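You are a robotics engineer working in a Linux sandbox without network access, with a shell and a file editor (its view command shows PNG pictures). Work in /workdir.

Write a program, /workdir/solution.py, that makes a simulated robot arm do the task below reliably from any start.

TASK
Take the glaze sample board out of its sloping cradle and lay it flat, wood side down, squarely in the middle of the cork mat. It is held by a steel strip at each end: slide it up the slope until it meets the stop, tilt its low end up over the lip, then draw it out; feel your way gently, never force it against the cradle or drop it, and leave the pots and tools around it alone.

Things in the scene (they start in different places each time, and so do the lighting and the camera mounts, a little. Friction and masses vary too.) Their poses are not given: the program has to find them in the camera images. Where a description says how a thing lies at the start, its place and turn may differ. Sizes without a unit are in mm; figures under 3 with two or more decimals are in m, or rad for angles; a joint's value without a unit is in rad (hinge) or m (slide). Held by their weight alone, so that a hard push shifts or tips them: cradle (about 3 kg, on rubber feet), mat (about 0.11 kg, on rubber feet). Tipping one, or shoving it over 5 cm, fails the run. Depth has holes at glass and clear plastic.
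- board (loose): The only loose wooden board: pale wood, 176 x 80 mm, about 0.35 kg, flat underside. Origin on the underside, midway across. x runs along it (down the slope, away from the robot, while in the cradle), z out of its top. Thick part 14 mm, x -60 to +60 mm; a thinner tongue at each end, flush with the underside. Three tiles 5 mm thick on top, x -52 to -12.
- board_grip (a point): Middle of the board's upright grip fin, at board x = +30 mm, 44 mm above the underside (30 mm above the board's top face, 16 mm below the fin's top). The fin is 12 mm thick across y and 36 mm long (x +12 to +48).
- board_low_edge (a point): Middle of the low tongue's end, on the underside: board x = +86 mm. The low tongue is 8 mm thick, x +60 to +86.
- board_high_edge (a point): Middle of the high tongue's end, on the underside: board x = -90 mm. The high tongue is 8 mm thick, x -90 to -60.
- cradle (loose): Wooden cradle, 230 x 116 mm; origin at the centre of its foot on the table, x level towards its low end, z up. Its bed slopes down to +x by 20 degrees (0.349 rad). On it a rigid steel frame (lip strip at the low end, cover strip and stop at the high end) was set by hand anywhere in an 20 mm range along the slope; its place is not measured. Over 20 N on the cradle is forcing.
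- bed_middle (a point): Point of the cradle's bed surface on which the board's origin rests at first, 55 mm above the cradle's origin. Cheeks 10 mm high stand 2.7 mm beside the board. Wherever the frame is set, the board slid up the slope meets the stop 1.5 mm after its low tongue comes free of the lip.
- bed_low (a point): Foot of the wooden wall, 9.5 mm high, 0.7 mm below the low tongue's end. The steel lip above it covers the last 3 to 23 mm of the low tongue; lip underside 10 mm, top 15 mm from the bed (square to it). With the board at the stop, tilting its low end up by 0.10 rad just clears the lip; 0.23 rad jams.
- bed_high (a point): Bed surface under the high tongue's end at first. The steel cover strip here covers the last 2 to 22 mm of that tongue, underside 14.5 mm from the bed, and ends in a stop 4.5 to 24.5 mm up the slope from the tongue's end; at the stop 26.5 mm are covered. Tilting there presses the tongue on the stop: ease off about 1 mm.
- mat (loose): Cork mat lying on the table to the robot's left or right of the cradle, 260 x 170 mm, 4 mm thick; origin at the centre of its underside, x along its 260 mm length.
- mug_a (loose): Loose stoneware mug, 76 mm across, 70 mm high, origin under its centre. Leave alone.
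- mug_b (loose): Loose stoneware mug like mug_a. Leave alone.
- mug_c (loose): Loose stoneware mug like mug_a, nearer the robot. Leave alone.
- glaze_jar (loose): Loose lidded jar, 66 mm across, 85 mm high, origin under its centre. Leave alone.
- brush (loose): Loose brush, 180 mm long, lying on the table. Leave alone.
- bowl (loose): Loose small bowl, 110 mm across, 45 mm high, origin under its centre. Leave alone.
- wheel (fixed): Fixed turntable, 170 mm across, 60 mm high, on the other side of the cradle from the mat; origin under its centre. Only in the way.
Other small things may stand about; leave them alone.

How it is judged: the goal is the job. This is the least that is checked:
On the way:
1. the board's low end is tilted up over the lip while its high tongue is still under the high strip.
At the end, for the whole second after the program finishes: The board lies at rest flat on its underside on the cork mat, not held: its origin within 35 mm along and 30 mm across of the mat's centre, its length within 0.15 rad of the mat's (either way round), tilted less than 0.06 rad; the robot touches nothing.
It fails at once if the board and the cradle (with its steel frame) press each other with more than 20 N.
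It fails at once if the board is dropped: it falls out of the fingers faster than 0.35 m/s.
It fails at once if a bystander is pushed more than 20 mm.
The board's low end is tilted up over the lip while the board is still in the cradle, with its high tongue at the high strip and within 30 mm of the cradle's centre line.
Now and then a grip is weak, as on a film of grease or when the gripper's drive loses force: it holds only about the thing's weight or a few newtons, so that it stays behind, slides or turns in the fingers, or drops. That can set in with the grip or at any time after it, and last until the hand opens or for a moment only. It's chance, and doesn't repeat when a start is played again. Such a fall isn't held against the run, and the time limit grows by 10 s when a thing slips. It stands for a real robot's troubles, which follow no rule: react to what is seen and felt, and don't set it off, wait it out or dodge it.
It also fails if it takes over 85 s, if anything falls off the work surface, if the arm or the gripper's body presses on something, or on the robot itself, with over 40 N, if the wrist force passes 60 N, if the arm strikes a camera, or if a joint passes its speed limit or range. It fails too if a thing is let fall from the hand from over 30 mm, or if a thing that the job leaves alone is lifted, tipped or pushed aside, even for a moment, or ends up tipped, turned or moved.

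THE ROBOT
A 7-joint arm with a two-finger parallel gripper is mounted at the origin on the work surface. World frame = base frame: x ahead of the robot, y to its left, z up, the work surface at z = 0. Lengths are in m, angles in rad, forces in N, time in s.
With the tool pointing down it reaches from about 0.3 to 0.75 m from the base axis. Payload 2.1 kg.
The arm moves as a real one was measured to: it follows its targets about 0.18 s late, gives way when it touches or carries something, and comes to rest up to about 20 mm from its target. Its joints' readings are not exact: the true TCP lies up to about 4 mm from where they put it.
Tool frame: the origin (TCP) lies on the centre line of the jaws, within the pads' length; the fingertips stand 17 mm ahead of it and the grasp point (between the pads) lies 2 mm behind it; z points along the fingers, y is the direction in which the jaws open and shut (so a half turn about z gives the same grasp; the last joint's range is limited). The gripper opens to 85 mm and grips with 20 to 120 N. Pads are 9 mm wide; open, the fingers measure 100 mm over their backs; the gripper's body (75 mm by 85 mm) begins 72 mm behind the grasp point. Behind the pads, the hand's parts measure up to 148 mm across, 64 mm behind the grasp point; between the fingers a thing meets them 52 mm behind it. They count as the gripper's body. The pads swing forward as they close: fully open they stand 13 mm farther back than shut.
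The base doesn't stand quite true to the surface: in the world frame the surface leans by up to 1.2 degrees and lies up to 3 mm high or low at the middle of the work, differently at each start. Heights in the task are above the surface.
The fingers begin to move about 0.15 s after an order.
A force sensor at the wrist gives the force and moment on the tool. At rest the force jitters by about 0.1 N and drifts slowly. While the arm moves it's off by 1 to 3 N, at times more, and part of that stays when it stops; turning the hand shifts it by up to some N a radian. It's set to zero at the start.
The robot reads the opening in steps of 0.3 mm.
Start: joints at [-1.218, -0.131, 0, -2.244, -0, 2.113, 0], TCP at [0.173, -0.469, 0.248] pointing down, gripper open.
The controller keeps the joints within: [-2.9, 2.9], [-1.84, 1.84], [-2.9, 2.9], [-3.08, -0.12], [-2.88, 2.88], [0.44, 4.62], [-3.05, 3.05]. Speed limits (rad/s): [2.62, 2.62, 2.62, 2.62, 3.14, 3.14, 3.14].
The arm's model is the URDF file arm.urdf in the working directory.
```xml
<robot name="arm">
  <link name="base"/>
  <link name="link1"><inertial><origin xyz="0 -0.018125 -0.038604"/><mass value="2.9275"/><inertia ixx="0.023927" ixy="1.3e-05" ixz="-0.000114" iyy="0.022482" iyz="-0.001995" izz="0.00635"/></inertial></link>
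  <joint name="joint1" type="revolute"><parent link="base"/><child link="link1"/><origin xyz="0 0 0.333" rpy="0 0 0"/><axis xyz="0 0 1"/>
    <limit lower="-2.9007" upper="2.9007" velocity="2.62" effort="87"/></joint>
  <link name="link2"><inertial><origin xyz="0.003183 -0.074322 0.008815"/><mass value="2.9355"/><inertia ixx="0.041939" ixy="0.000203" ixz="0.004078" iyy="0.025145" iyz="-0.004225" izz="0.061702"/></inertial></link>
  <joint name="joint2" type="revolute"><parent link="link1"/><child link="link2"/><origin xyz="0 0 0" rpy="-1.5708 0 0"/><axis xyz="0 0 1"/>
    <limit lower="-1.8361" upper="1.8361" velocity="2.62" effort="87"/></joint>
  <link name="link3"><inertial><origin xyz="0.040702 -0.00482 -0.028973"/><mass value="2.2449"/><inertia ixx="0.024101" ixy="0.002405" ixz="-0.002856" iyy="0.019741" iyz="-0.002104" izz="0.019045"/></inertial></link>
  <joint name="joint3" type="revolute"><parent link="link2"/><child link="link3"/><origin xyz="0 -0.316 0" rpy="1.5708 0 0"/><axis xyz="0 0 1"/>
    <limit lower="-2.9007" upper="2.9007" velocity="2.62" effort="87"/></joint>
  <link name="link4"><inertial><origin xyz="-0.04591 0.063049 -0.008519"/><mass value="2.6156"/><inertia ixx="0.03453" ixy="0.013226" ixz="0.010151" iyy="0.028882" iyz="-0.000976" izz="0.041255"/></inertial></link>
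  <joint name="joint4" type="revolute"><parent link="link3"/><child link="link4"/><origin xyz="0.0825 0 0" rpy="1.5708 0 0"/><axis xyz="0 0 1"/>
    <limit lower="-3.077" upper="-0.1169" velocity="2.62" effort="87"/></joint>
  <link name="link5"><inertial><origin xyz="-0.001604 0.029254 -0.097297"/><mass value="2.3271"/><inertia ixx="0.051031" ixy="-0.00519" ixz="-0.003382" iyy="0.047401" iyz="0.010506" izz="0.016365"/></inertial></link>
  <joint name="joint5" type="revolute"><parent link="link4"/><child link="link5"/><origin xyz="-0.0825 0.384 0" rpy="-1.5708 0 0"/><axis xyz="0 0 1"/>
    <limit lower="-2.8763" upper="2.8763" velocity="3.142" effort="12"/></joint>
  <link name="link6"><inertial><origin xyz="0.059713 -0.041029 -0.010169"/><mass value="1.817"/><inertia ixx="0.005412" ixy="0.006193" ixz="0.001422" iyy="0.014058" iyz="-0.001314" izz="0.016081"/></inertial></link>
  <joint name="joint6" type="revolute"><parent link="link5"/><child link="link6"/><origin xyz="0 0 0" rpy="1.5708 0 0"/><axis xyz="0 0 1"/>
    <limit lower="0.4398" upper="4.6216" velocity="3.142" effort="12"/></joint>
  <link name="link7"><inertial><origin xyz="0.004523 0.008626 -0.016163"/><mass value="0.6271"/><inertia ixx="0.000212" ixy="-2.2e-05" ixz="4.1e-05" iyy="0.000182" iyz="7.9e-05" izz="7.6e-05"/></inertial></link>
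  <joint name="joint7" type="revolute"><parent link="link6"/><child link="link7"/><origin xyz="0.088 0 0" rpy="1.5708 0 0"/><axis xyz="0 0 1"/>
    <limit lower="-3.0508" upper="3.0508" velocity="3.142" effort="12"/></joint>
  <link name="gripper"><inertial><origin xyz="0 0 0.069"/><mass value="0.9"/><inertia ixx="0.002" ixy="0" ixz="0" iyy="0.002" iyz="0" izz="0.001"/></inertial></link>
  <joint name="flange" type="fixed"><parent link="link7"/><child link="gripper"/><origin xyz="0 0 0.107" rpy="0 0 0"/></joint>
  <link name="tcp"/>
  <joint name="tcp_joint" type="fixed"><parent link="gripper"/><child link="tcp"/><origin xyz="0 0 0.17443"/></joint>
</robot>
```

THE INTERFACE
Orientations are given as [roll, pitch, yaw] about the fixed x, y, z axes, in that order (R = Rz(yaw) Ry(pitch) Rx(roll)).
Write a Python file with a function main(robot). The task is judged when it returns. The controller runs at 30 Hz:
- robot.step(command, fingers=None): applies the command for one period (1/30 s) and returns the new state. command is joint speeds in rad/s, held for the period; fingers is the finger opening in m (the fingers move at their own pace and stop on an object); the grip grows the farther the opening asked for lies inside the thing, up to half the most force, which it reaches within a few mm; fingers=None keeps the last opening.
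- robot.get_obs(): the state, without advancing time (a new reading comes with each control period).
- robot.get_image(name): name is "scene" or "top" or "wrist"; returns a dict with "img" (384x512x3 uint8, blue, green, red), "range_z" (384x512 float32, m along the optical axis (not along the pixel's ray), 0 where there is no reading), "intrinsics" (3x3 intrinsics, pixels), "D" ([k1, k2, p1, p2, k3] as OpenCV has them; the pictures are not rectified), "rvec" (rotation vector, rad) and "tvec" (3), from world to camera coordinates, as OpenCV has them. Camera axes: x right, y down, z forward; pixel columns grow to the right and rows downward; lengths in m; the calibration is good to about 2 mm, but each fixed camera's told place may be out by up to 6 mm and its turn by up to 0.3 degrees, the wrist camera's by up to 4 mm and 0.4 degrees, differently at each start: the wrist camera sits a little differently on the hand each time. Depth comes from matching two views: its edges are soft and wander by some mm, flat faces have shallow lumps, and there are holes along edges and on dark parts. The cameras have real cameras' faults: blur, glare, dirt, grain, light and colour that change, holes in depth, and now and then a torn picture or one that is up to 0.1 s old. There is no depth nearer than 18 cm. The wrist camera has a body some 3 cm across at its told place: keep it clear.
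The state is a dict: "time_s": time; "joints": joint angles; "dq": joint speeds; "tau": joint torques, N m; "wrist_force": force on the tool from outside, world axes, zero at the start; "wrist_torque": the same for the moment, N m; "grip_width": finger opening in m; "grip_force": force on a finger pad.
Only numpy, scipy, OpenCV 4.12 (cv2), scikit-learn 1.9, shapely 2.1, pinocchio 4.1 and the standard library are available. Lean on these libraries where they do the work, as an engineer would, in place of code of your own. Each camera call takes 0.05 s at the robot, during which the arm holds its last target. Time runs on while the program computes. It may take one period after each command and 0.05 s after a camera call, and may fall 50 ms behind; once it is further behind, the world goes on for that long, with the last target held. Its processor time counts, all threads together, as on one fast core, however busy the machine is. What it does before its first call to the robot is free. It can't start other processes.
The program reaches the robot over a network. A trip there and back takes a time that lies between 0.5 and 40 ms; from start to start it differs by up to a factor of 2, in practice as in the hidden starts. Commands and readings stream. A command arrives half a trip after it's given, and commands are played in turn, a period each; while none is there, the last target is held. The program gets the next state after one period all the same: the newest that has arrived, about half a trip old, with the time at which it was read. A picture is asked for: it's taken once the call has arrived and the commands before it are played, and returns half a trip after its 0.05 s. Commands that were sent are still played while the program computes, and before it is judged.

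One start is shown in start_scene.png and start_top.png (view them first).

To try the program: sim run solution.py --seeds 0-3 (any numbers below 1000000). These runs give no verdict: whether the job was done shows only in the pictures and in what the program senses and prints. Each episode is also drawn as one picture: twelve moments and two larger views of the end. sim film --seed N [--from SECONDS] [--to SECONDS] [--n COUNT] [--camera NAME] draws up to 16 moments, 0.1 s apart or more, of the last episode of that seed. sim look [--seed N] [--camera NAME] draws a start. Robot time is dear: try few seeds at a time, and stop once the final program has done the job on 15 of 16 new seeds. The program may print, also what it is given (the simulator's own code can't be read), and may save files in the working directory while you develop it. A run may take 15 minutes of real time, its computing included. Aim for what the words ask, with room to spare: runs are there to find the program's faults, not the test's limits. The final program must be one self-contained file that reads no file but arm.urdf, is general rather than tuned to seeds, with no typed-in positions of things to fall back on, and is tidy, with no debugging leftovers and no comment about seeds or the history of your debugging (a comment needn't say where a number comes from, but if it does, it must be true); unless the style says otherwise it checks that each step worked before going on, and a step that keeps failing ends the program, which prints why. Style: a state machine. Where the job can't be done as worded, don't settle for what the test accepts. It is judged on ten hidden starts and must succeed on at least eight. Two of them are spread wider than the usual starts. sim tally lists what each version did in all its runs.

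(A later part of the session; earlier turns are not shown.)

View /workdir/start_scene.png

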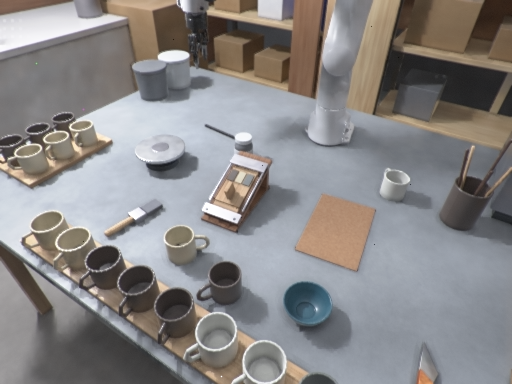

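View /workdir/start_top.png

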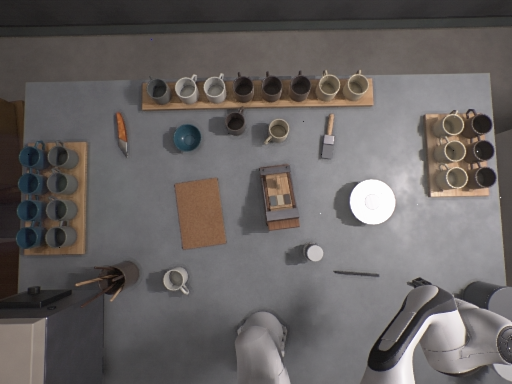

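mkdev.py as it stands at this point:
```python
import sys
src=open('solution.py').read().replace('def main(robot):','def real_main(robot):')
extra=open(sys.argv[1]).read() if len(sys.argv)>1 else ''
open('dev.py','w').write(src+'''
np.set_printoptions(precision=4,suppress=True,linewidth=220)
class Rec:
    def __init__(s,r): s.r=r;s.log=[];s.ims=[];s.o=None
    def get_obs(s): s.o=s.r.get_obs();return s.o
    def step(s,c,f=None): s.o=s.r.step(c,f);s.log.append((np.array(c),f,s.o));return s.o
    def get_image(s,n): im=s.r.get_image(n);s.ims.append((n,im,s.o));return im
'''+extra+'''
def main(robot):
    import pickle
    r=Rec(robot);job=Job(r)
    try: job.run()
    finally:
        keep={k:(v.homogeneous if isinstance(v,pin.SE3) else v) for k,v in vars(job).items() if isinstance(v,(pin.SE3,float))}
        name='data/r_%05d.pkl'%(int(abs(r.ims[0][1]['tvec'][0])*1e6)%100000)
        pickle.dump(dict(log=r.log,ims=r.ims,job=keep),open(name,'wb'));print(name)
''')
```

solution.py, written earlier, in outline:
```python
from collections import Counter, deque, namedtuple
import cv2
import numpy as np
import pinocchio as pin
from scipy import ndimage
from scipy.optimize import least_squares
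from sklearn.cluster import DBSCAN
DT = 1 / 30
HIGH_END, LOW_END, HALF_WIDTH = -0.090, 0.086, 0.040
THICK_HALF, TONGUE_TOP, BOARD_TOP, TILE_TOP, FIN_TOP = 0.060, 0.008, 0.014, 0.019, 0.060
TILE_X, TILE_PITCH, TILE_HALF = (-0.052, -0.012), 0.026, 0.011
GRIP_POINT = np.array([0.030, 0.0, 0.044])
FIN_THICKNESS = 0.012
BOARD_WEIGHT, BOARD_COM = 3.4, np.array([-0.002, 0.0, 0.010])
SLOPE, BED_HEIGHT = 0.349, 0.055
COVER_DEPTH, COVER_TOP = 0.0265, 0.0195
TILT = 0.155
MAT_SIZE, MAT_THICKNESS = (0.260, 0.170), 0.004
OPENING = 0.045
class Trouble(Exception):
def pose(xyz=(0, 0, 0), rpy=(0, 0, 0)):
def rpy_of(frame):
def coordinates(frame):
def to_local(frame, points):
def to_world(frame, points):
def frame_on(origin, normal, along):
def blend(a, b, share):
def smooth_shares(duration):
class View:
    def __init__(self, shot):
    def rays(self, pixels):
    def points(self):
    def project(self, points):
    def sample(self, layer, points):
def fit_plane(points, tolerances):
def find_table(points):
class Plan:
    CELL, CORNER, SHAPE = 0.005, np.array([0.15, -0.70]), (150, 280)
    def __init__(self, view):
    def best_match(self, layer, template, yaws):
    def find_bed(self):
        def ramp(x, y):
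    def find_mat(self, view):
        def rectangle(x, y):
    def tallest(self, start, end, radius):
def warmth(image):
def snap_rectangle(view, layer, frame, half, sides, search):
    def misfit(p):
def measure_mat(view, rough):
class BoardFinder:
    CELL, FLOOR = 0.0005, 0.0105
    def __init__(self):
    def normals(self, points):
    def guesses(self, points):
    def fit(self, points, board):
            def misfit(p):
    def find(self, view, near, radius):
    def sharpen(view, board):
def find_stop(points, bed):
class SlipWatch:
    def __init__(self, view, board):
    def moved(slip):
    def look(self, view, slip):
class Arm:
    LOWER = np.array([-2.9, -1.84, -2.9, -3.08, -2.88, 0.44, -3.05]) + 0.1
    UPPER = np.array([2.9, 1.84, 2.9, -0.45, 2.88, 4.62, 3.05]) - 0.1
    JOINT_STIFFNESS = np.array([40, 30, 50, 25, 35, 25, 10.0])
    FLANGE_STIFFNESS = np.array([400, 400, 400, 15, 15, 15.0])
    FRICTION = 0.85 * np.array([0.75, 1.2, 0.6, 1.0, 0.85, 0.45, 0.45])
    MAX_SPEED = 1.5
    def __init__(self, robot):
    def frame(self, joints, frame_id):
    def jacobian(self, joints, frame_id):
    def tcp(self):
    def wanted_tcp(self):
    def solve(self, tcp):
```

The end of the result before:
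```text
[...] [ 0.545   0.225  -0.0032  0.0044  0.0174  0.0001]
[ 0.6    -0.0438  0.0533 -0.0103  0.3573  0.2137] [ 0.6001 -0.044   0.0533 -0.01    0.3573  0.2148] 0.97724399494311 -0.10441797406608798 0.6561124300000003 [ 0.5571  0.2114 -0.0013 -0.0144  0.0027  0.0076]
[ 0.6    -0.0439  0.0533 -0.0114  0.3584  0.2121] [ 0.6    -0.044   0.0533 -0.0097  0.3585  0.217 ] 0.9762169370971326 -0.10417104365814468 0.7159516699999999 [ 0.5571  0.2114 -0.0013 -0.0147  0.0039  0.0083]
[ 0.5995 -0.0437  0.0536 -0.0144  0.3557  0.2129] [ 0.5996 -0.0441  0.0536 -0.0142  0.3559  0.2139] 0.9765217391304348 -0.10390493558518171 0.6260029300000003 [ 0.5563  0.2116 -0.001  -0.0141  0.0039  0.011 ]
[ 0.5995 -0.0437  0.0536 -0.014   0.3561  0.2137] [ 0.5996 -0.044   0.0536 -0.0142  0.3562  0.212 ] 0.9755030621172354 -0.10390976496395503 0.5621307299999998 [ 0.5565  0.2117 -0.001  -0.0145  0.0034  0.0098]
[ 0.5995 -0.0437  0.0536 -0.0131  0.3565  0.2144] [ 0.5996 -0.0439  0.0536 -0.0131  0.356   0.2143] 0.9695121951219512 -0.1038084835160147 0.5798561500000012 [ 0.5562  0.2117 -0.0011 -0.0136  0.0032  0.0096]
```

```bash
cd /workdir; python3 mkdev.py; sim run dev.py --seeds 1
```

```text
seed 1: ran (33.18 s, 0.57 s of it while the program computed)
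  peaks (forces smoothed over 0.04 s; joint_speed as a share of its limit): {'wrist_N': 8.49, 'joint_speed': 0.34}
  printed:
      0.0 s  survey
      0.0 s  look_at_mat
    mat [ 0.545   0.225  -0.0032  0.0044  0.0174  0.0001] [ 0.5561  0.2132  0.004  -0.0061  0.0024  0.01  ]
      3.6 s  look_at_board
    rough [ 0.5759 -0.0352  0.0461  0.0083  0.3652  0.203 ]
    [ 0.6001 -0.0436  0.0552 -0.0079  0.3575  0.2133] -0.10522341807659825
    [ 0.6001 -0.0436  0.0553 -0.0074  0.3576  0.2145] -0.10546368174615998
    [ 0.6001 -0.0436  0.0552 -0.0092  0.359   0.2117] -0.10500940322572132
      5.4 s  grip
     10.5 s  slide
    10.75 [-92.2  -1.3  -0.3  -1.5   0.3  -0.5] [-90.   -0.2  -0.1  -0.6  -0.5   1.2] [-1.83  1.55  3.64  0.13 -0.34  0.25] 0.01 58.5
    10.92 [-93.6  -1.   -0.3  -1.5   0.3  -0.5] [-90.   -0.2  -0.4  -1.4  -3.2   1.3] [ 0.36  1.43  3.38  0.18 -0.26  0.23] 0.01 58.5
    11.08 [-94.9  -1.   -0.3  -1.5   0.3  -0.5] [-90.3  -0.8  -0.5  -1.   -3.6   0.2] [ 2.03  1.31  3.19  0.11 -0.25  0.15] 0.01 58.5
    11.25 [-96.2  -0.7  -0.3  -1.5   0.3  -0.5] [-91.1  -0.6  -0.5  -1.1  -3.7   0.1] [ 2.75  0.92  2.92  0.1  -0.2   0.12] 0.01 58.5
    11.48 [-97.4  -0.7  -0.3  -1.5   0.3  -0.5] [-93.1  -0.8  -0.5  -1.5  -4.2   0.8] [ 3.01  0.76  3.06  0.2  -0.18  0.15] 0.01 58.5
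    11.65 [-98.6  -0.7  -0.3  -1.5   0.3  -0.5] [-94.9  -0.8  -0.4  -1.   -3.2   0.3] [ 2.86  0.67  2.99  0.14 -0.2   0.13] 0.01 58.5
    11.82 [-99.8  -0.7  -0.3  -1.5   0.3  -0.5] [-96.5  -0.7  -0.4  -0.7  -2.5  -0.2] [ 2.88  0.41  2.68  0.15 -0.19  0.12] 0.01 58.5
    11.98 [-101.1   -0.7   -0.3   -1.5    0.3   -0.5] [-97.9  -0.7  -0.4  -0.8  -3.   -0.3] [ 2.61  0.34  2.87  0.17 -0.25  0.1 ] 0.01 58.5
    12.22 [-102.3   -0.7   -0.3   -1.5    0.3   -0.5] [-100.1   -0.8   -0.3   -0.7   -2.     0.2] [ 2.69  0.3   2.88  0.13 -0.24  0.09] 0.01 58.5
    12.38 [-103.6   -0.7   -0.3   -1.5    0.3   -0.5] [-101.    -0.7   -0.4   -0.8   -2.5   -0.2] [ 2.65  0.21  3.14  0.17 -0.28  0.08] 0.01 58.5
    12.55 [-104.9   -0.7   -0.3   -1.5    0.3   -0.5] [-102.4   -0.7   -0.3   -0.8   -2.    -0.4] [ 2.3   0.47  3.56  0.1  -0.39  0.1 ] 0.01 58.5
    12.72 [-106.2   -0.7   -0.3   -1.5    0.3   -0.5] [-103.2   -0.8   -0.4   -1.4   -3.5    0.1] [ 3.11  1.    3.41  0.08 -0.38  0.15] 0.01 58.5
    12.94 [-107.    -0.6   -0.3   -1.5    0.3   -0.5] [-103.3   -0.8   -0.2   -1.9   -5.5   -0.1] [ 4.41  1.03  3.24  0.11 -0.41  0.18] 0.01 58.5
    13.11 [-107.5   -0.5   -0.3   -1.5    0.3   -0.5] [-103.5   -0.8    0.    -1.9   -5.7   -0.2] [ 5.37  0.96  3.07  0.14 -0.55  0.17] 0.01 58.4
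    13.28 [-107.7   -0.5   -0.3   -1.5    0.3   -0.5] [-103.5   -0.8    0.2   -2.    -6.    -0.1] [ 6.17  0.85  3.09  0.16 -0.63  0.16] 0.01 58.4
    13.44 [-107.7   -0.4   -0.3   -1.5    0.3   -0.5] [-103.6   -0.8    0.3   -2.1   -6.1   -0.2] [ 7.07  1.08  3.02  0.15 -0.68  0.19] 0.01 58.4
     13.4 s  tilt
    13.68 [-106.7   -0.3   -0.3   -1.5   -9.7   -0.5] [-103.4   -1.    -0.    -3.    -7.9    1.2] [ 7.09  1.16  3.02  0.17 -0.64  0.19] 0.01 58.6
    13.84 [-106.1   -0.2   -0.2   -1.5  -19.7   -0.5] [-103.4   -1.1   -0.    -5.5  -15.5    2.1] [ 6.76  1.13  3.7   0.28 -0.49  0.21] 0.01 58.6
    14.01 [-105.1   -0.    -0.2   -1.5  -29.7   -0.5] [-103.5   -0.9    0.3   -6.4  -23.2    1.8] [ 7.27  1.24  2.33  0.3  -0.56  0.25] 0.01 58.6
    14.18 [-104.4   -0.    -0.2   -1.5  -39.7   -0.5] [-103.3   -1.1   -0.1   -7.1  -32.3    3.2] [ 6.21  0.75  3.44  0.25 -0.53  0.15] 0.01 58.7
    14.40 [-103.8    0.    -0.1   -1.5  -49.7   -0.5] [-103.3   -0.8    0.2   -5.7  -43.1    1.6] [ 6.19  0.74  2.83  0.25 -0.58  0.17] 0.01 58.6
    14.57 [-103.4    0.1   -0.1   -1.5  -59.7   -0.5] [-103.1   -0.9   -0.    -5.8  -51.3    2.5] [ 5.59  0.98  3.17  0.15 -0.48  0.18] 0.01 58.7
    14.73 [-103.     0.1   -0.1   -1.5  -69.7   -0.5] [-103.1   -0.7    0.1   -4.8  -60.     1.2] [ 5.92  0.61  3.16  0.17 -0.42  0.13] 0.01 58.6
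    14.90 [-102.7    0.1   -0.    -1.5  -79.7   -0.5] [-102.9   -0.7   -0.1   -5.1  -70.6    1.6] [ 5.09  0.58  3.78  0.18 -0.4   0.15] 0.01 58.7
    15.13 [-102.5    0.1    0.1   -1.5  -89.7   -0.5] [-102.9   -0.7    0.    -3.6  -78.8    1.5] [ 4.82  0.23  3.1   0.2  -0.44  0.09] 0.01 58.6
    15.30 [-102.6    0.1    0.2   -1.5  -99.7   -0.5] [-102.7   -0.6   -0.2   -4.5  -89.8    0.7] [ 4.26  0.4   3.95  0.18 -0.35  0.15] 0.01 58.7
    15.47 [-102.5    0.1    0.3   -1.5 -109.7   -0.5] [-102.9   -0.6    0.5   -3.3  -99.4    1.4] [ 4.84  0.12  3.55  0.19 -0.39  0.09] 0.01 58.5
    15.63 [-102.6    0.1    0.3   -1.5 -119.7   -0.5] [-102.5   -0.4   -0.3   -2.7 -107.    -0.7] [ 4.04  0.26  3.49  0.15 -0.28  0.13] 0.01 58.8
    15.87 [-102.6    0.1    0.4   -1.5 -129.7   -0.5] [-102.9   -0.5    0.6   -3.8 -123.5    0.9] [ 4.84  0.53  3.17  0.09 -0.36  0.11] 0.01 58.5
    16.03 [-102.6    0.1    0.4   -1.5 -139.7   -0.5] [-102.8   -0.3    0.6   -1.8 -126.    -0.9] [ 4.22  0.26  2.77  0.04 -0.42  0.09] 0.01 58.5
    16.20 [-102.9    0.1    0.5   -1.5 -149.7   -0.5] [-102.3   -0.5   -0.3   -2.7 -138.2    1. ] [ 3.59  0.4   4.15  0.12 -0.35  0.11] 0.01 58.7
     16.3 s  draw
    16.37 [-102.1    0.1    0.7   -1.5 -155.7   -0.5] [-102.8   -0.2    0.8   -2.8 -152.6   -1.3] [ 4.59  0.58  3.81  0.03 -0.39  0.12] 0.01 58.5
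    16.60 [ -99.6    0.1    0.9   -1.5 -155.7   -0.5] [-102.8   -0.1    0.9   -2.8 -154.3   -1.7] [ 5.65 -0.19  3.52  0.13 -0.5   0.07] 0.01 58.5
    16.77 [ -97.1    0.1    1.1   -1.5 -155.7   -0.5] [-102.7   -0.2    0.7   -2.7 -153.9   -1.7] [ 4.61 -0.09  3.32  0.13 -0.45  0.08] 0.01 58.6
    16.93 [ -94.6    0.1    1.3   -1.5 -155.7   -0.5] [-102.1   -0.2   -0.1   -2.4 -152.8   -1.6] [ 2.53 -0.12  3.53  0.1  -0.17  0.07] 0.01 58.8
    17.10 [ -92.1    0.1    1.6   -1.5 -155.7   -0.5] [-101.8   -0.3   -0.4   -1.4 -149.4   -1.4] [ 0.22 -0.31  4.2   0.09 -0.08  0.04] 0.01 58.9
    17.33 [ -89.6    0.1    1.9   -1.5 -155.7   -0.5] [-101.3   -0.4   -1.     0.6 -142.8   -0.8] [-1.44 -0.13  3.99  0.01  0.12  0.04] 0.01 59.0
    17.50 [ -87.2    0.1    2.2   -1.5 -155.7   -0.5] [ -99.8   -0.6   -1.1    0.3 -143.2   -0.4] [-2.58 -0.23  4.27  0.03  0.24  0.  ] 0.01 59.0
    17.67 [ -84.7    0.1    2.5   -1.5 -155.7   -0.5] [ -96.1   -0.3   -0.8   -1.  -145.1    1.9] [-2.18 -0.12  3.7   0.03  0.17  0.01] 0.01 59.0
    17.83 [ -82.3    0.1    2.8   -1.5 -155.7   -0.5] [ -92.2   -0.1   -0.9   -2.  -145.7    4.1] [-2.15  0.24  3.94 -0.01  0.17  0.04] 0.01 59.0
    18.06 [ -79.8    0.1    3.    -1.5 -155.7   -0.5] [ -88.9   -0.1   -0.8   -1.8 -143.7    5.9] [-1.99  0.15  3.32  0.02  0.21  0.03] 0.01 59.0
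    18.23 [ -77.3    0.1    3.3   -1.5 -155.7   -0.5] [ -86.2   -0.2   -0.7   -1.9 -145.2    5.3] [-2.1  -0.4   3.86  0.13  0.17  0.  ] 0.01 58.9
    18.39 [ -74.8    0.1    3.5   -1.5 -155.7   -0.5] [ -82.8   -0.    -0.6   -1.7 -146.8    4.4] [-1.94 -0.37  3.42  0.09  0.19 -0.  ] 0.01 58.9
    18.56 [ -72.4    0.1    3.7   -1.5 -155.7   -0.5] [ -80.     0.4   -0.5   -0.5 -145.1    4. ] [-2.35 -0.17  3.27  0.02  0.09 -0.  ] 0.01 58.9
    18.79 [ -69.9    0.1    3.8   -1.5 -155.7   -0.5] [ -75.7    0.6   -0.4   -0.2 -146.9    2.9] [-1.52 -0.59  2.94  0.11  0.26 -0.02] 0.01 58.9
    18.96 [ -67.4    0.1    4.    -1.5 -155.7   -0.5] [ -73.     0.6    0.1   -0.1 -148.7    2.1] [-1.7  -0.41  2.66  0.09  0.17 -0.02] 0.01 58.7
    19.12 [ -64.9    0.1    4.1   -1.5 -155.7   -0.5] [ -69.9    0.6    0.3    0.1 -149.6    1.6] [-1.36 -0.52  1.64  0.1   0.18 -0.02] 0.01 58.6
    19.29 [ -62.4    0.1    4.2   -1.5 -155.7   -0.5] [ -66.4    0.6    0.5    0.2 -151.     1.1] [-1.03 -0.47  1.55  0.09  0.22 -0.02] 0.01 58.5
     19.3 s  carry
    [-0.2469 -0.5294 -2.4993  0.0641  0.4971  0.036 ]
    0.0196 [-0.7361 -0.2307 20.2063 -1.9943  1.0727  1.8701] [ 0.0209  0.0759 -0.0075 -0.0122  0.0032  0.0014]
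    0.0192 [-0.7291 -0.2896 20.1867 -2.043   1.1257  1.7701] [-0.1209  0.0714 -0.0803 -0.0131 -0.0268  0.0007]
    0.0188 [-0.7858 -0.2499 20.1197 -1.9684  1.211   1.7316] [-0.2742 -0.0022 -0.1096  0.0029 -0.0514  0.0002]
    0.0184 [-0.5839 -0.1634 20.1184 -1.4959  0.8014  0.8211] [-0.3698 -0.0727 -0.1033  0.0168 -0.0594  0.0033]
    0.018 [-0.2129 -0.0724 20.0148 -0.9943  0.1047 -0.1147] [-0.3666 -0.0663 -0.1816  0.0226 -0.0622  0.0007]
    0.0176 [ 0.1996  0.084  19.834  -0.4704 -0.6873 -0.837 ] [-0.3264 -0.1203 -0.3858  0.0377 -0.0682  0.0003]
    0.0172 [ 0.626   0.1622 19.5417 -0.0694 -1.3671 -1.4524] [-0.2264 -0.0024 -0.349   0.0194 -0.0608  0.0014]
    0.0168 [ 0.9479  0.1751 19.1063  0.2101 -1.76   -1.8844] [-0.1073 -0.0278 -0.282   0.0231 -0.0377  0.0031]
    0.0164 [ 1.234   0.1634 18.6482  0.3795 -2.0387 -1.9961] [-0.1284  0.0653 -0.1537  0.0019 -0.045   0.0007]
    0.016 [ 1.3642  0.1557 18.0897  0.5418 -1.8926 -1.7418] [-0.016  -0.0175 -0.2048  0.0176 -0.0282 -0.0011]
    0.0156 [ 1.3688  0.1235 17.4954  0.8775 -1.5689 -1.8115] [ 0.1154 -0.0343 -0.2702  0.0213 -0.0027  0.0074]
    0.0152 [ 1.2253  0.0586 16.819   1.1713 -1.0155 -1.86  ] [ 0.2197 -0.0452 -0.3358  0.018   0.0279  0.0104]
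    0.0148 [ 1.1067 -0.0294 16.2747  1.2998 -0.5205 -1.9404] [ 0.0714 -0.0199 -0.348   0.0073  0.0078  0.0097]
    0.0144 [ 0.9001 -0.1083 15.7698  1.1609  0.1469 -1.9117] [-0.1893  0.0278 -0.3262 -0.0075 -0.0384 -0.0012]
    0.014 [ 0.7461 -0.2038 15.4238  0.6127  0.5231 -1.2157] [-0.1929  0.0997 -0.321  -0.0263 -0.0361 -0.0106]
    0.0136 [ 0.6509 -0.3826 15.1829 -0.195   0.5601 -0.5036] [-0.2008  0.1156 -0.4124 -0.0288 -0.0383 -0.0141]
    0.0132 [ 0.657  -0.4283 15.1399 -0.7014  0.1248 -0.5719] [-0.1334  0.1102 -0.4381 -0.0291 -0.0269 -0.0101]
    0.0128 [ 0.6465 -0.4673 15.0805 -1.1256 -0.3242 -0.8791] [-0.2179  0.1567 -0.2528 -0.0343 -0.049  -0.0011]
    0.0124 [ 0.6863 -0.4237 15.0981 -1.3565 -0.9322 -1.1967] [-0.2313  0.1749 -0.145  -0.0388 -0.0519  0.0015]
    0.012 [ 0.6902 -0.3872 15.0003 -1.4662 -1.3714 -1.4553] [-0.2563  0.1494 -0.0527 -0.0368 -0.0564  0.0036]
    0.0116 [ 0.7476 -0.293  14.8678 -1.24   -1.8588 -1.6842] [-0.1651 -0.0036 -0.0407 -0.0055 -0.035   0.0003]
    0.0112 [ 0.6955 -0.1597 14.5351 -0.8739 -1.9057 -1.4931] [-0.0747 -0.1065  0.0712  0.0229 -0.0188 -0.0011]
    0.0108 [ 0.61   -0.0136 14.0686 -0.3492 -1.7646 -1.2667] [-0.0817 -0.237   0.0253  0.0602 -0.021  -0.0003]
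    0.0104 [ 0.5445  0.0332 13.4869  0.1725 -1.5211 -1.145 ] [-0.3164 -0.233  -0.1512  0.0618 -0.0779  0.0111]
    0.01 [ 0.3639  0.1696 12.7566  0.6746 -1.0448 -0.8786] [-0.4303 -0.1251 -0.299   0.0407 -0.0981  0.0117]
    0.0096 [ 0.2108  0.2092 11.9585  1.0751 -0.4858 -0.6872] [-0.327   0.0663 -0.3151 -0.0035 -0.0748  0.0095]
    0.0092 [ 0.0619  0.2162 11.1373  1.3033  0.1321 -0.4499] [-0.0767  0.0394 -0.3698  0.0041 -0.0142  0.001 ]
    0.0088 [-0.0273  0.182  10.3292  1.0589  0.483   0.4026] [-0.0051 -0.1224 -0.3666  0.0319  0.0025  0.0047]
    0.0084 [0.0049 0.0851 9.5827 0.7161 0.6308 0.4075] [ 0.1159 -0.2172 -0.3509  0.0496  0.0305  0.0019]
    0.008 [ 0.0636 -0.0014  8.9062  0.2636  0.6912  0.1019] [ 0.0709 -0.2681 -0.3156  0.0642  0.0164  0.0035]
    0.0076 [ 0.1475 -0.1447  8.3515 -0.3422  0.736  -0.3536] [-0.0229 -0.1852 -0.3388  0.0427 -0.0097 -0.0026]
    0.0072 [ 0.1926 -0.2603  7.8775 -0.9079  0.8246 -0.7701] [-0.2819 -0.2963 -0.4599  0.0663 -0.0688  0.0015]
    0.0068 [ 0.1937 -0.4034  7.5635 -1.3095  0.8287 -1.2131] [-0.4209 -0.2777 -0.4954  0.0554 -0.1033  0.0016]
    0.0064 [ 0.2206 -0.5035  7.4977 -1.521   0.6401 -1.4871] [-0.4448 -0.3657 -0.5379  0.0663 -0.0894 -0.0001]
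    0.006 [ 0.1776 -0.5402  7.4439 -1.6072  0.6981 -1.4287] [-0.3232 -0.3501 -0.3937  0.0544 -0.0637 -0.0066]
    0.0056 [ 0.2706 -0.4584  7.4846 -1.2398  0.4014 -1.4241] [-0.3297 -0.4313 -0.3239  0.0734 -0.0617 -0.01  ]
    0.0052 [ 0.4142 -0.3612  7.5851 -0.8669 -0.0387 -1.3032] [-0.228  -0.3956 -0.247   0.0796 -0.0558 -0.0048]
    0.0048 [ 0.5094 -0.2611  7.6221 -0.483  -0.4    -1.1858] [-0.2354 -0.3534 -0.2686  0.0784 -0.0605  0.0008]
    0.0044 [ 0.6391 -0.2063  7.6212 -0.0227 -0.7623 -1.164 ] [-0.1971 -0.2978 -0.0117  0.0619 -0.052  -0.0024]
    0.004 [ 0.6593 -0.0308  7.4769  0.2347 -1.089  -0.4152] [-0.1849 -0.269   0.219   0.0601 -0.055   0.0001]
    0.0036 [ 0.614   0.042   7.1144  0.2416 -1.3607  0.1316] [-0.2864 -0.224   0.3492  0.0552 -0.0753  0.0014]
    0.0032 [ 0.5445  0.0473  6.5777  0.2397 -1.6176  0.194 ] [-0.4044 -0.2477  0.2293  0.0641 -0.0988  0.0095]
    0.0028 [ 0.4398  0.0572  5.9338  0.2361 -1.7539  0.0363] [-0.4949 -0.2617  0.1639  0.0629 -0.1059  0.01  ]
    0.0024 [ 0.32    0.0411  5.1589  0.1289 -1.6188 -0.1392] [-0.534  -0.4298  0.1679  0.0969 -0.1004  0.0165]
    0.002 [ 0.231   0.031   4.3393  0.0354 -1.3888 -0.33  ] [-0.5733 -0.3515  0.1917  0.0799 -0.0992  0.0111]
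    0.0016 [ 0.2857  0.0307  3.6168  0.183  -1.3011 -0.6507] [-0.4105 -0.4073  0.4459  0.0735 -0.0901  0.0042]
    0.0012 [ 0.5313  0.0591  3.0837  0.3965 -1.4135 -0.6172] [-0.6307 -0.1884  1.0224  0.0578 -0.012   0.0048]
    0.0008 [ 0.6207  0.0359  2.6817  0.4863 -1.1228 -0.7734] [-0.7438 -0.1726  1.7848  0.0763  0.0905  0.0171]
    0.0004 [ 0.7066 -0.0199  2.469   0.386  -0.9425 -0.8663] [-1.5002 -0.3067  2.7627  0.1076  0.1585  0.0259]
    0.0 [ 0.731  -0.0106  2.4831  0.4357 -0.9886 -0.8846] [-1.6975 -0.4041  3.1406  0.1078  0.1744  0.0307]
    -0.0004 [ 0.7423  0.008   2.5136  0.4343 -1.0267 -0.8539] [-1.9713 -0.3839  3.3508  0.1198  0.175   0.0353]
    -0.0008 [ 0.7629  0.0115  2.5435  0.3655 -1.086  -0.7225] [-1.727  -0.2931  2.9754  0.1381  0.1952  0.0434]
    -0.0012 [ 0.733  -0.0155  2.5014  0.0296 -1.1951 -0.2975] [-1.537  -0.3355  3.0302  0.1555  0.1963  0.0391]
    -0.0016 [ 0.7677  0.0373  2.5182 -0.1724 -1.7457 -0.1123] [-1.3794 -0.5773  3.0453  0.175   0.1894  0.0354]
    -0.002 [ 0.8053  0.0037  2.5033 -0.4724 -2.3281 -0.1986] [-1.4415 -0.6336  3.1936  0.1727  0.1756  0.0383]
    -0.0024 [ 0.788   0.0287  2.4601 -0.8147 -2.8259 -0.188 ] [-1.5108 -0.7901  3.3111  0.1951  0.1884  0.0448]
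    -0.0028 [ 0.8413  0.0257  2.455  -1.0174 -3.4077 -0.3238] [-1.6761 -0.7414  3.6449  0.1898  0.2037  0.0509]
    -0.0032 [ 0.8309  0.0169  2.3882 -1.203  -3.781  -0.4663] [-1.9465 -0.8425  4.0884  0.2068  0.2048  0.0543]
    -0.0036 [ 0.8511  0.0085  2.3493 -1.3551 -4.1205 -0.6101] [-2.3525 -0.8734  4.6315  0.218   0.2098  0.057 ]
    -0.004 [ 0.8594 -0.0147  2.3417 -1.5402 -4.3987 -0.6024] [-2.7028 -0.9788  5.2213  0.2318  0.209   0.0551]
    -0.0044 [ 0.8549 -0.0326  2.3196 -1.6306 -4.4556 -0.5587] [-2.8722 -0.9755  5.6627  0.2202  0.2301  0.0525]
    -0.0048 [ 0.8496 -0.0152  2.3015 -1.606  -4.4442 -0.4802] [-3.1527 -1.0768  6.0562  0.222   0.2231  0.0549]
    [ 0.0039 -0.0038  0.     -0.0008  0.0024 -0.0048]
    data/r_21414.pkl
seed 1 drawn, picture: /workdir/pics/film_9_1.png
1 run
```

View /workdir/pics/film_9_1.png

```bash
cd /workdir; cat > show.py <<'E'
import pickle,sys,cv2,numpy as np
D=pickle.load(open(sys.argv[1],'rb'));ims=[(im,o) for n,im,o in D['ims'] if n=='wrist']
a=int(sys.argv[2]) if len(sys.argv)>2 else 0;st=int(sys.argv[3]) if len(sys.argv)>3 else 1
T=[]
for i,(im,o) in list(enumerate(ims))[a::st][:20]:
    x=im['img'].copy();x[im['range_z']>0,0]+=0
    x=x[:300,110:430].copy();cv2.putText(x,'%d t=%.1f'%(i,o['time_s']),(3,14),0,.5,(0,255,255));T.append(x)
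while len(T)%5:T.append(T[0]*0)
cv2.imwrite('z.png',cv2.vconcat([cv2.hconcat(T[i:i+5]) for i in range(0,len(T),5)]));print(len(ims))
E
python3 show.py data/r_21414.pkl 2
```

View /workdir/z.png

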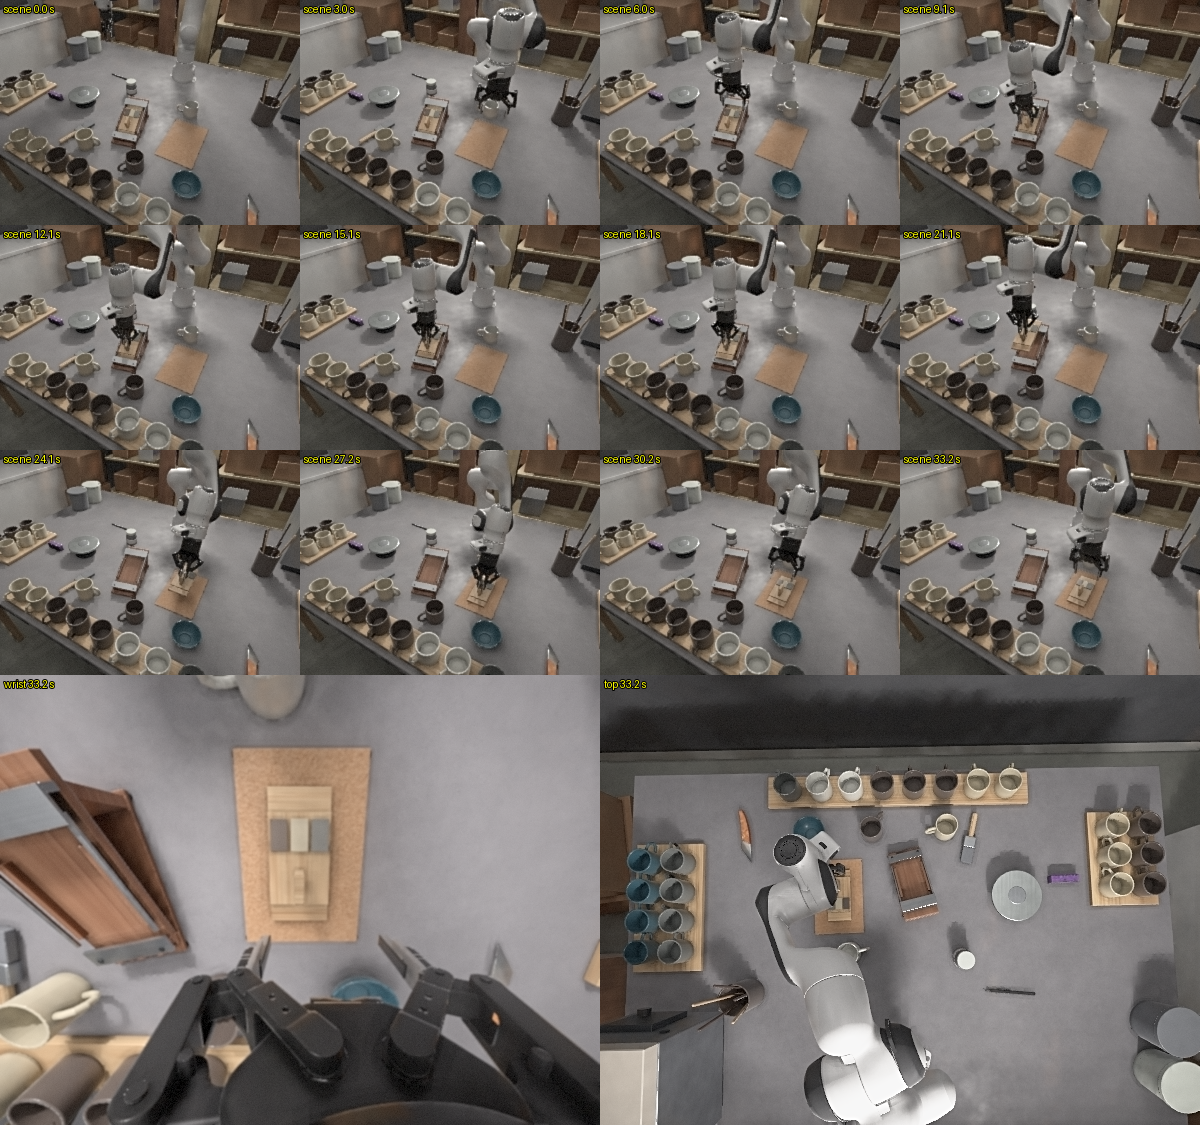

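```text
22
```

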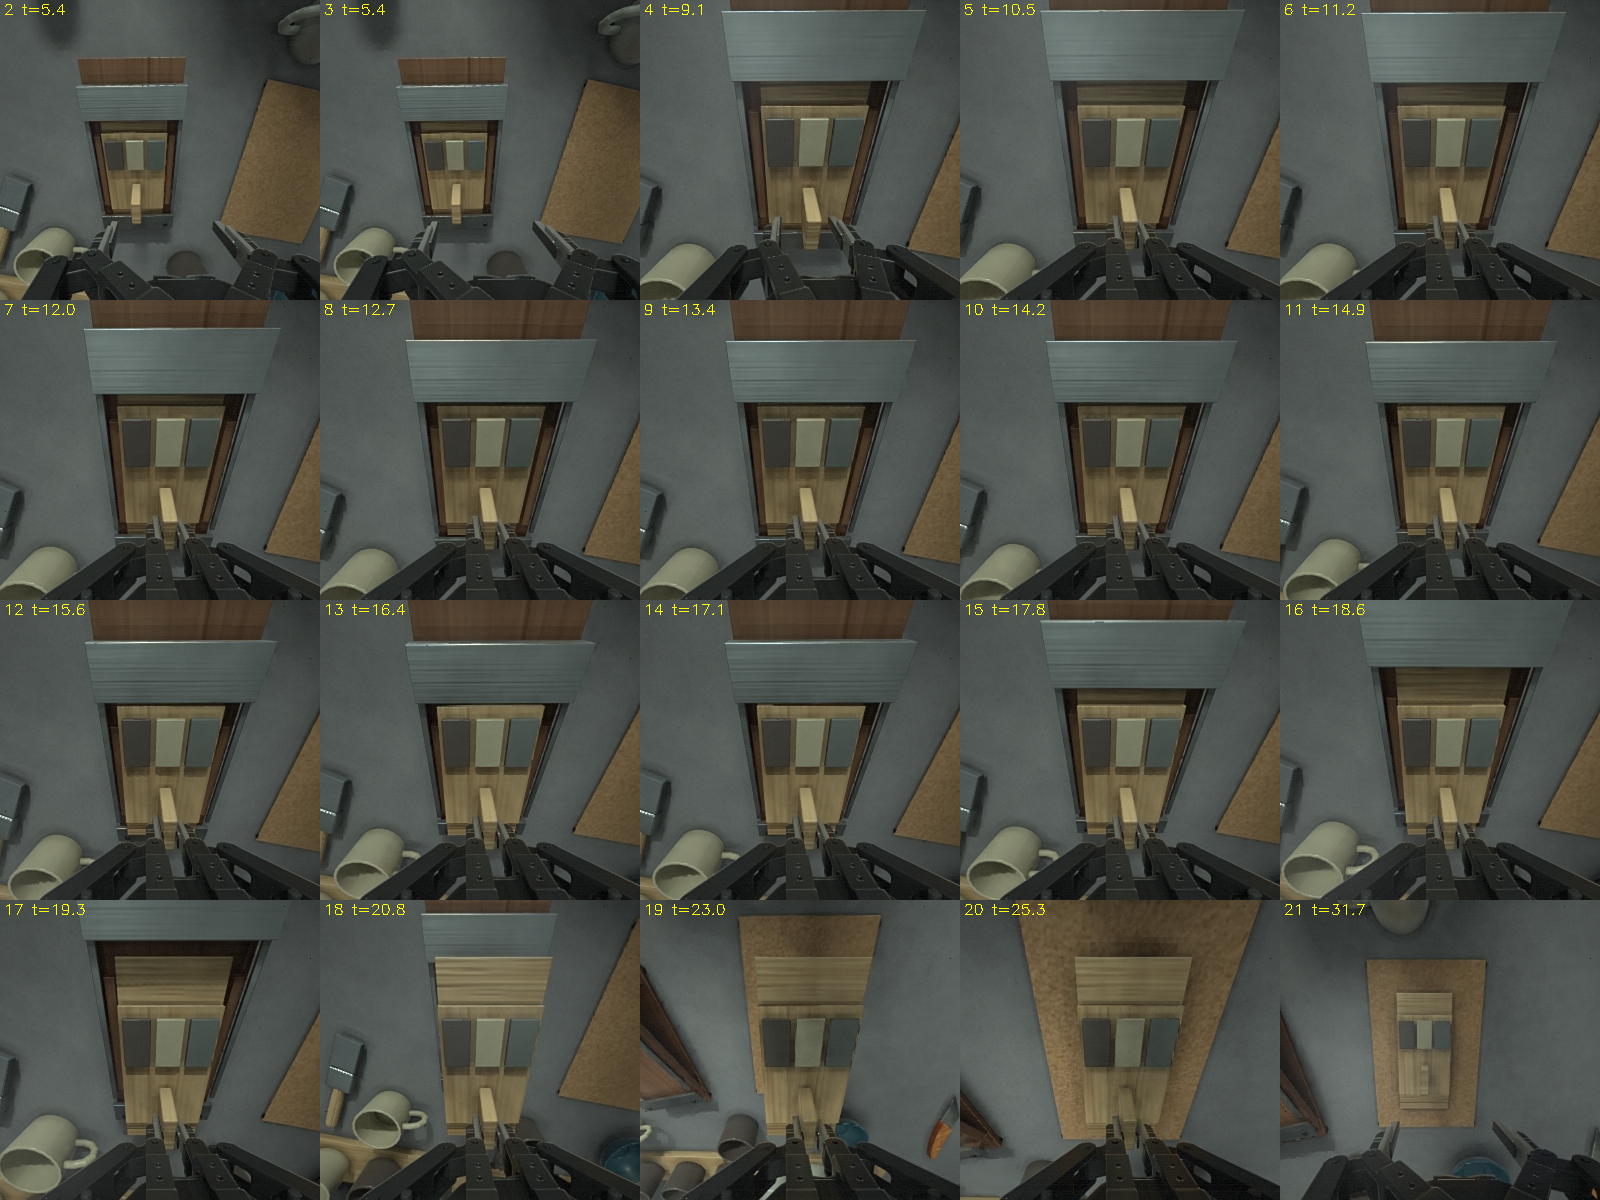

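```bash
cd /workdir; cat > t4.py <<'E'
from solution import *
import pickle
np.set_printoptions(precision=3,suppress=True,linewidth=200)
D=pickle.load(open('data/r_21414.pkl','rb'));L=D['log']
m=pin.buildModelFromUrdf('arm.urdf');d=m.createData()
def fk(q): pin.framesForwardKinematics(m,d,q);return d.oMf[m.getFrameId('tcp')].copy()
hold=pin.SE3(D['job']['hold'])
t=np.array([l[2]['time_s'] for l in L])
for c,f,o in L:
    if 9<o['time_s']<10.6: print(round(o['time_s'],2),f and round(f,4),round(o['grip_width'],4),round(o['grip_force'],1),o['wrist_force'])
for a,b in((12.5,13.6),(16.4,17.6),(25.4,26.8),(1,3)):
    W=[];E=[]
    for c,f,o in L:
        if a<o['time_s']<b:
            T=fk(o['joints']);W.append(np.r_[o['wrist_force']@T.rotation,o['wrist_torque']@T.rotation])
    W=np.array(W);A=np.c_[W[:,0],W[:,2],np.ones(len(W))];print(a,np.linalg.lstsq(A,W[:,4],rcond=None)[0],W.std(0), np.polyfit(W[:,1],W[:,3],1))
print('edge in tool',to_local(hold,np.array([HIGH_END,0,0])))
E
python3 t4.py
```

```text
9.02 None 0.045 0.0 [0.864 5.341 0.015]
9.05 None 0.045 0.0 [0.892 5.34  0.168]
9.15 0.024 0.045 0.0 [1.076 5.325 0.269]
9.18 0.0233 0.045 0.0 [1.036 5.176 0.108]
9.22 0.0226 0.045 0.0 [0.997 5.267 0.256]
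9.25 0.0219 0.045 0.0 [1.099 5.436 0.126]
9.28 0.0212 0.0444 0.0 [1.012 5.478 0.107]
9.32 0.0205 0.0404 0.0 [0.808 5.45  0.058]
9.35 0.0198 0.0352 0.0 [0.865 5.231 0.041]
9.38 0.0191 0.0304 0.0 [0.639 5.246 0.125]
9.42 0.0184 0.0255 0.0 [0.856 5.402 0.135]
9.45 0.0177 0.0214 0.0 [0.846 5.221 0.264]
9.48 0.017 0.0203 0.0 [0.969 5.405 0.333]
9.52 0.0163 0.0195 0.0 [0.917 5.339 0.158]
9.55 0.0157 0.019 0.0 [1.065 5.408 0.16 ]
9.58 0.015 0.0182 1.2 [0.622 7.433 0.976]
9.62 0.0143 0.0176 1.4 [0.813 8.197 1.001]
9.65 0.0136 0.0168 1.3 [1.181 7.856 0.359]
9.68 0.0129 0.016 1.4 [1.225 8.051 0.71 ]
9.72 0.0122 0.0154 2.1 [1.047 8.851 2.418]
9.75 0.0115 0.0146 2.0 [0.065 8.651 3.059]
9.78 0.0108 0.0141 1.8 [-0.268  8.095  2.434]
9.82 0.0101 0.0133 1.9 [-0.216  8.486  2.428]
9.85 0.0094 0.0127 2.1 [-0.469  8.735  2.568]
9.88 0.0087 0.0119 2.3 [-0.134  8.95   2.458]
9.92 0.008 0.0114 16.9 [-0.877  7.212  4.158]
9.95 0.0 0.0111 30.2 [-0.718  6.451  3.683]
9.98 0.0 0.0106 43.3 [-0.807  6.657  3.334]
10.02 0.0 0.0103 56.3 [-0.919  6.692  2.621]
10.05 0.0 0.01 58.5 [-0.46   6.581  1.496]
10.08 0.0 0.01 58.5 [-0.296  6.386  1.235]
10.12 0.0 0.01 58.5 [-0.433  6.352  0.812]
10.15 0.0 0.01 58.5 [-0.378  6.467  1.023]
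10.18 0.0 0.01 58.5 [-0.398  6.537  1.082]
10.22 0.0 0.01 58.5 [-0.239  6.484  0.77 ]
10.25 0.0 0.01 58.5 [-0.395  6.291  0.998]
10.28 0.0 0.01 58.5 [-0.306  6.415  0.891]
10.32 0.0 0.01 58.5 [-0.374  6.353  1.084]
10.35 0.0 0.01 58.5 [-0.593  6.308  1.114]
10.38 0.0 0.01 58.5 [-0.296  6.375  1.059]
10.42 0.0 0.01 58.5 [-0.273  6.642  0.962]
10.45 0.0 0.01 58.5 [-0.33   6.649  1.067]
10.48 0.0 0.01 58.5 [-0.475  6.503  1.173]
10.52 0.0 0.01 58.5 [-0.354  6.404  1.228]
12.5 [ 0.309  0.019 -0.973] [1.472 0.191 0.759 0.062 0.47  0.009] [-0.225 -0.942]
16.4 [ 0.272  0.141 -1.027] [2.58  0.122 1.733 0.062 0.946 0.013] [-0.077 -0.234]
25.4 [ 0.026 -0.023 -0.666] [0.233 0.206 0.259 0.013 0.017 0.009] [-0.017 -0.011]
1 [-0.013  0.004  0.019] [1.183 2.116 0.83  0.067 0.028 0.025] [-0.028 -0.062]
edge in tool [-0.129  0.001 -0.002]
```

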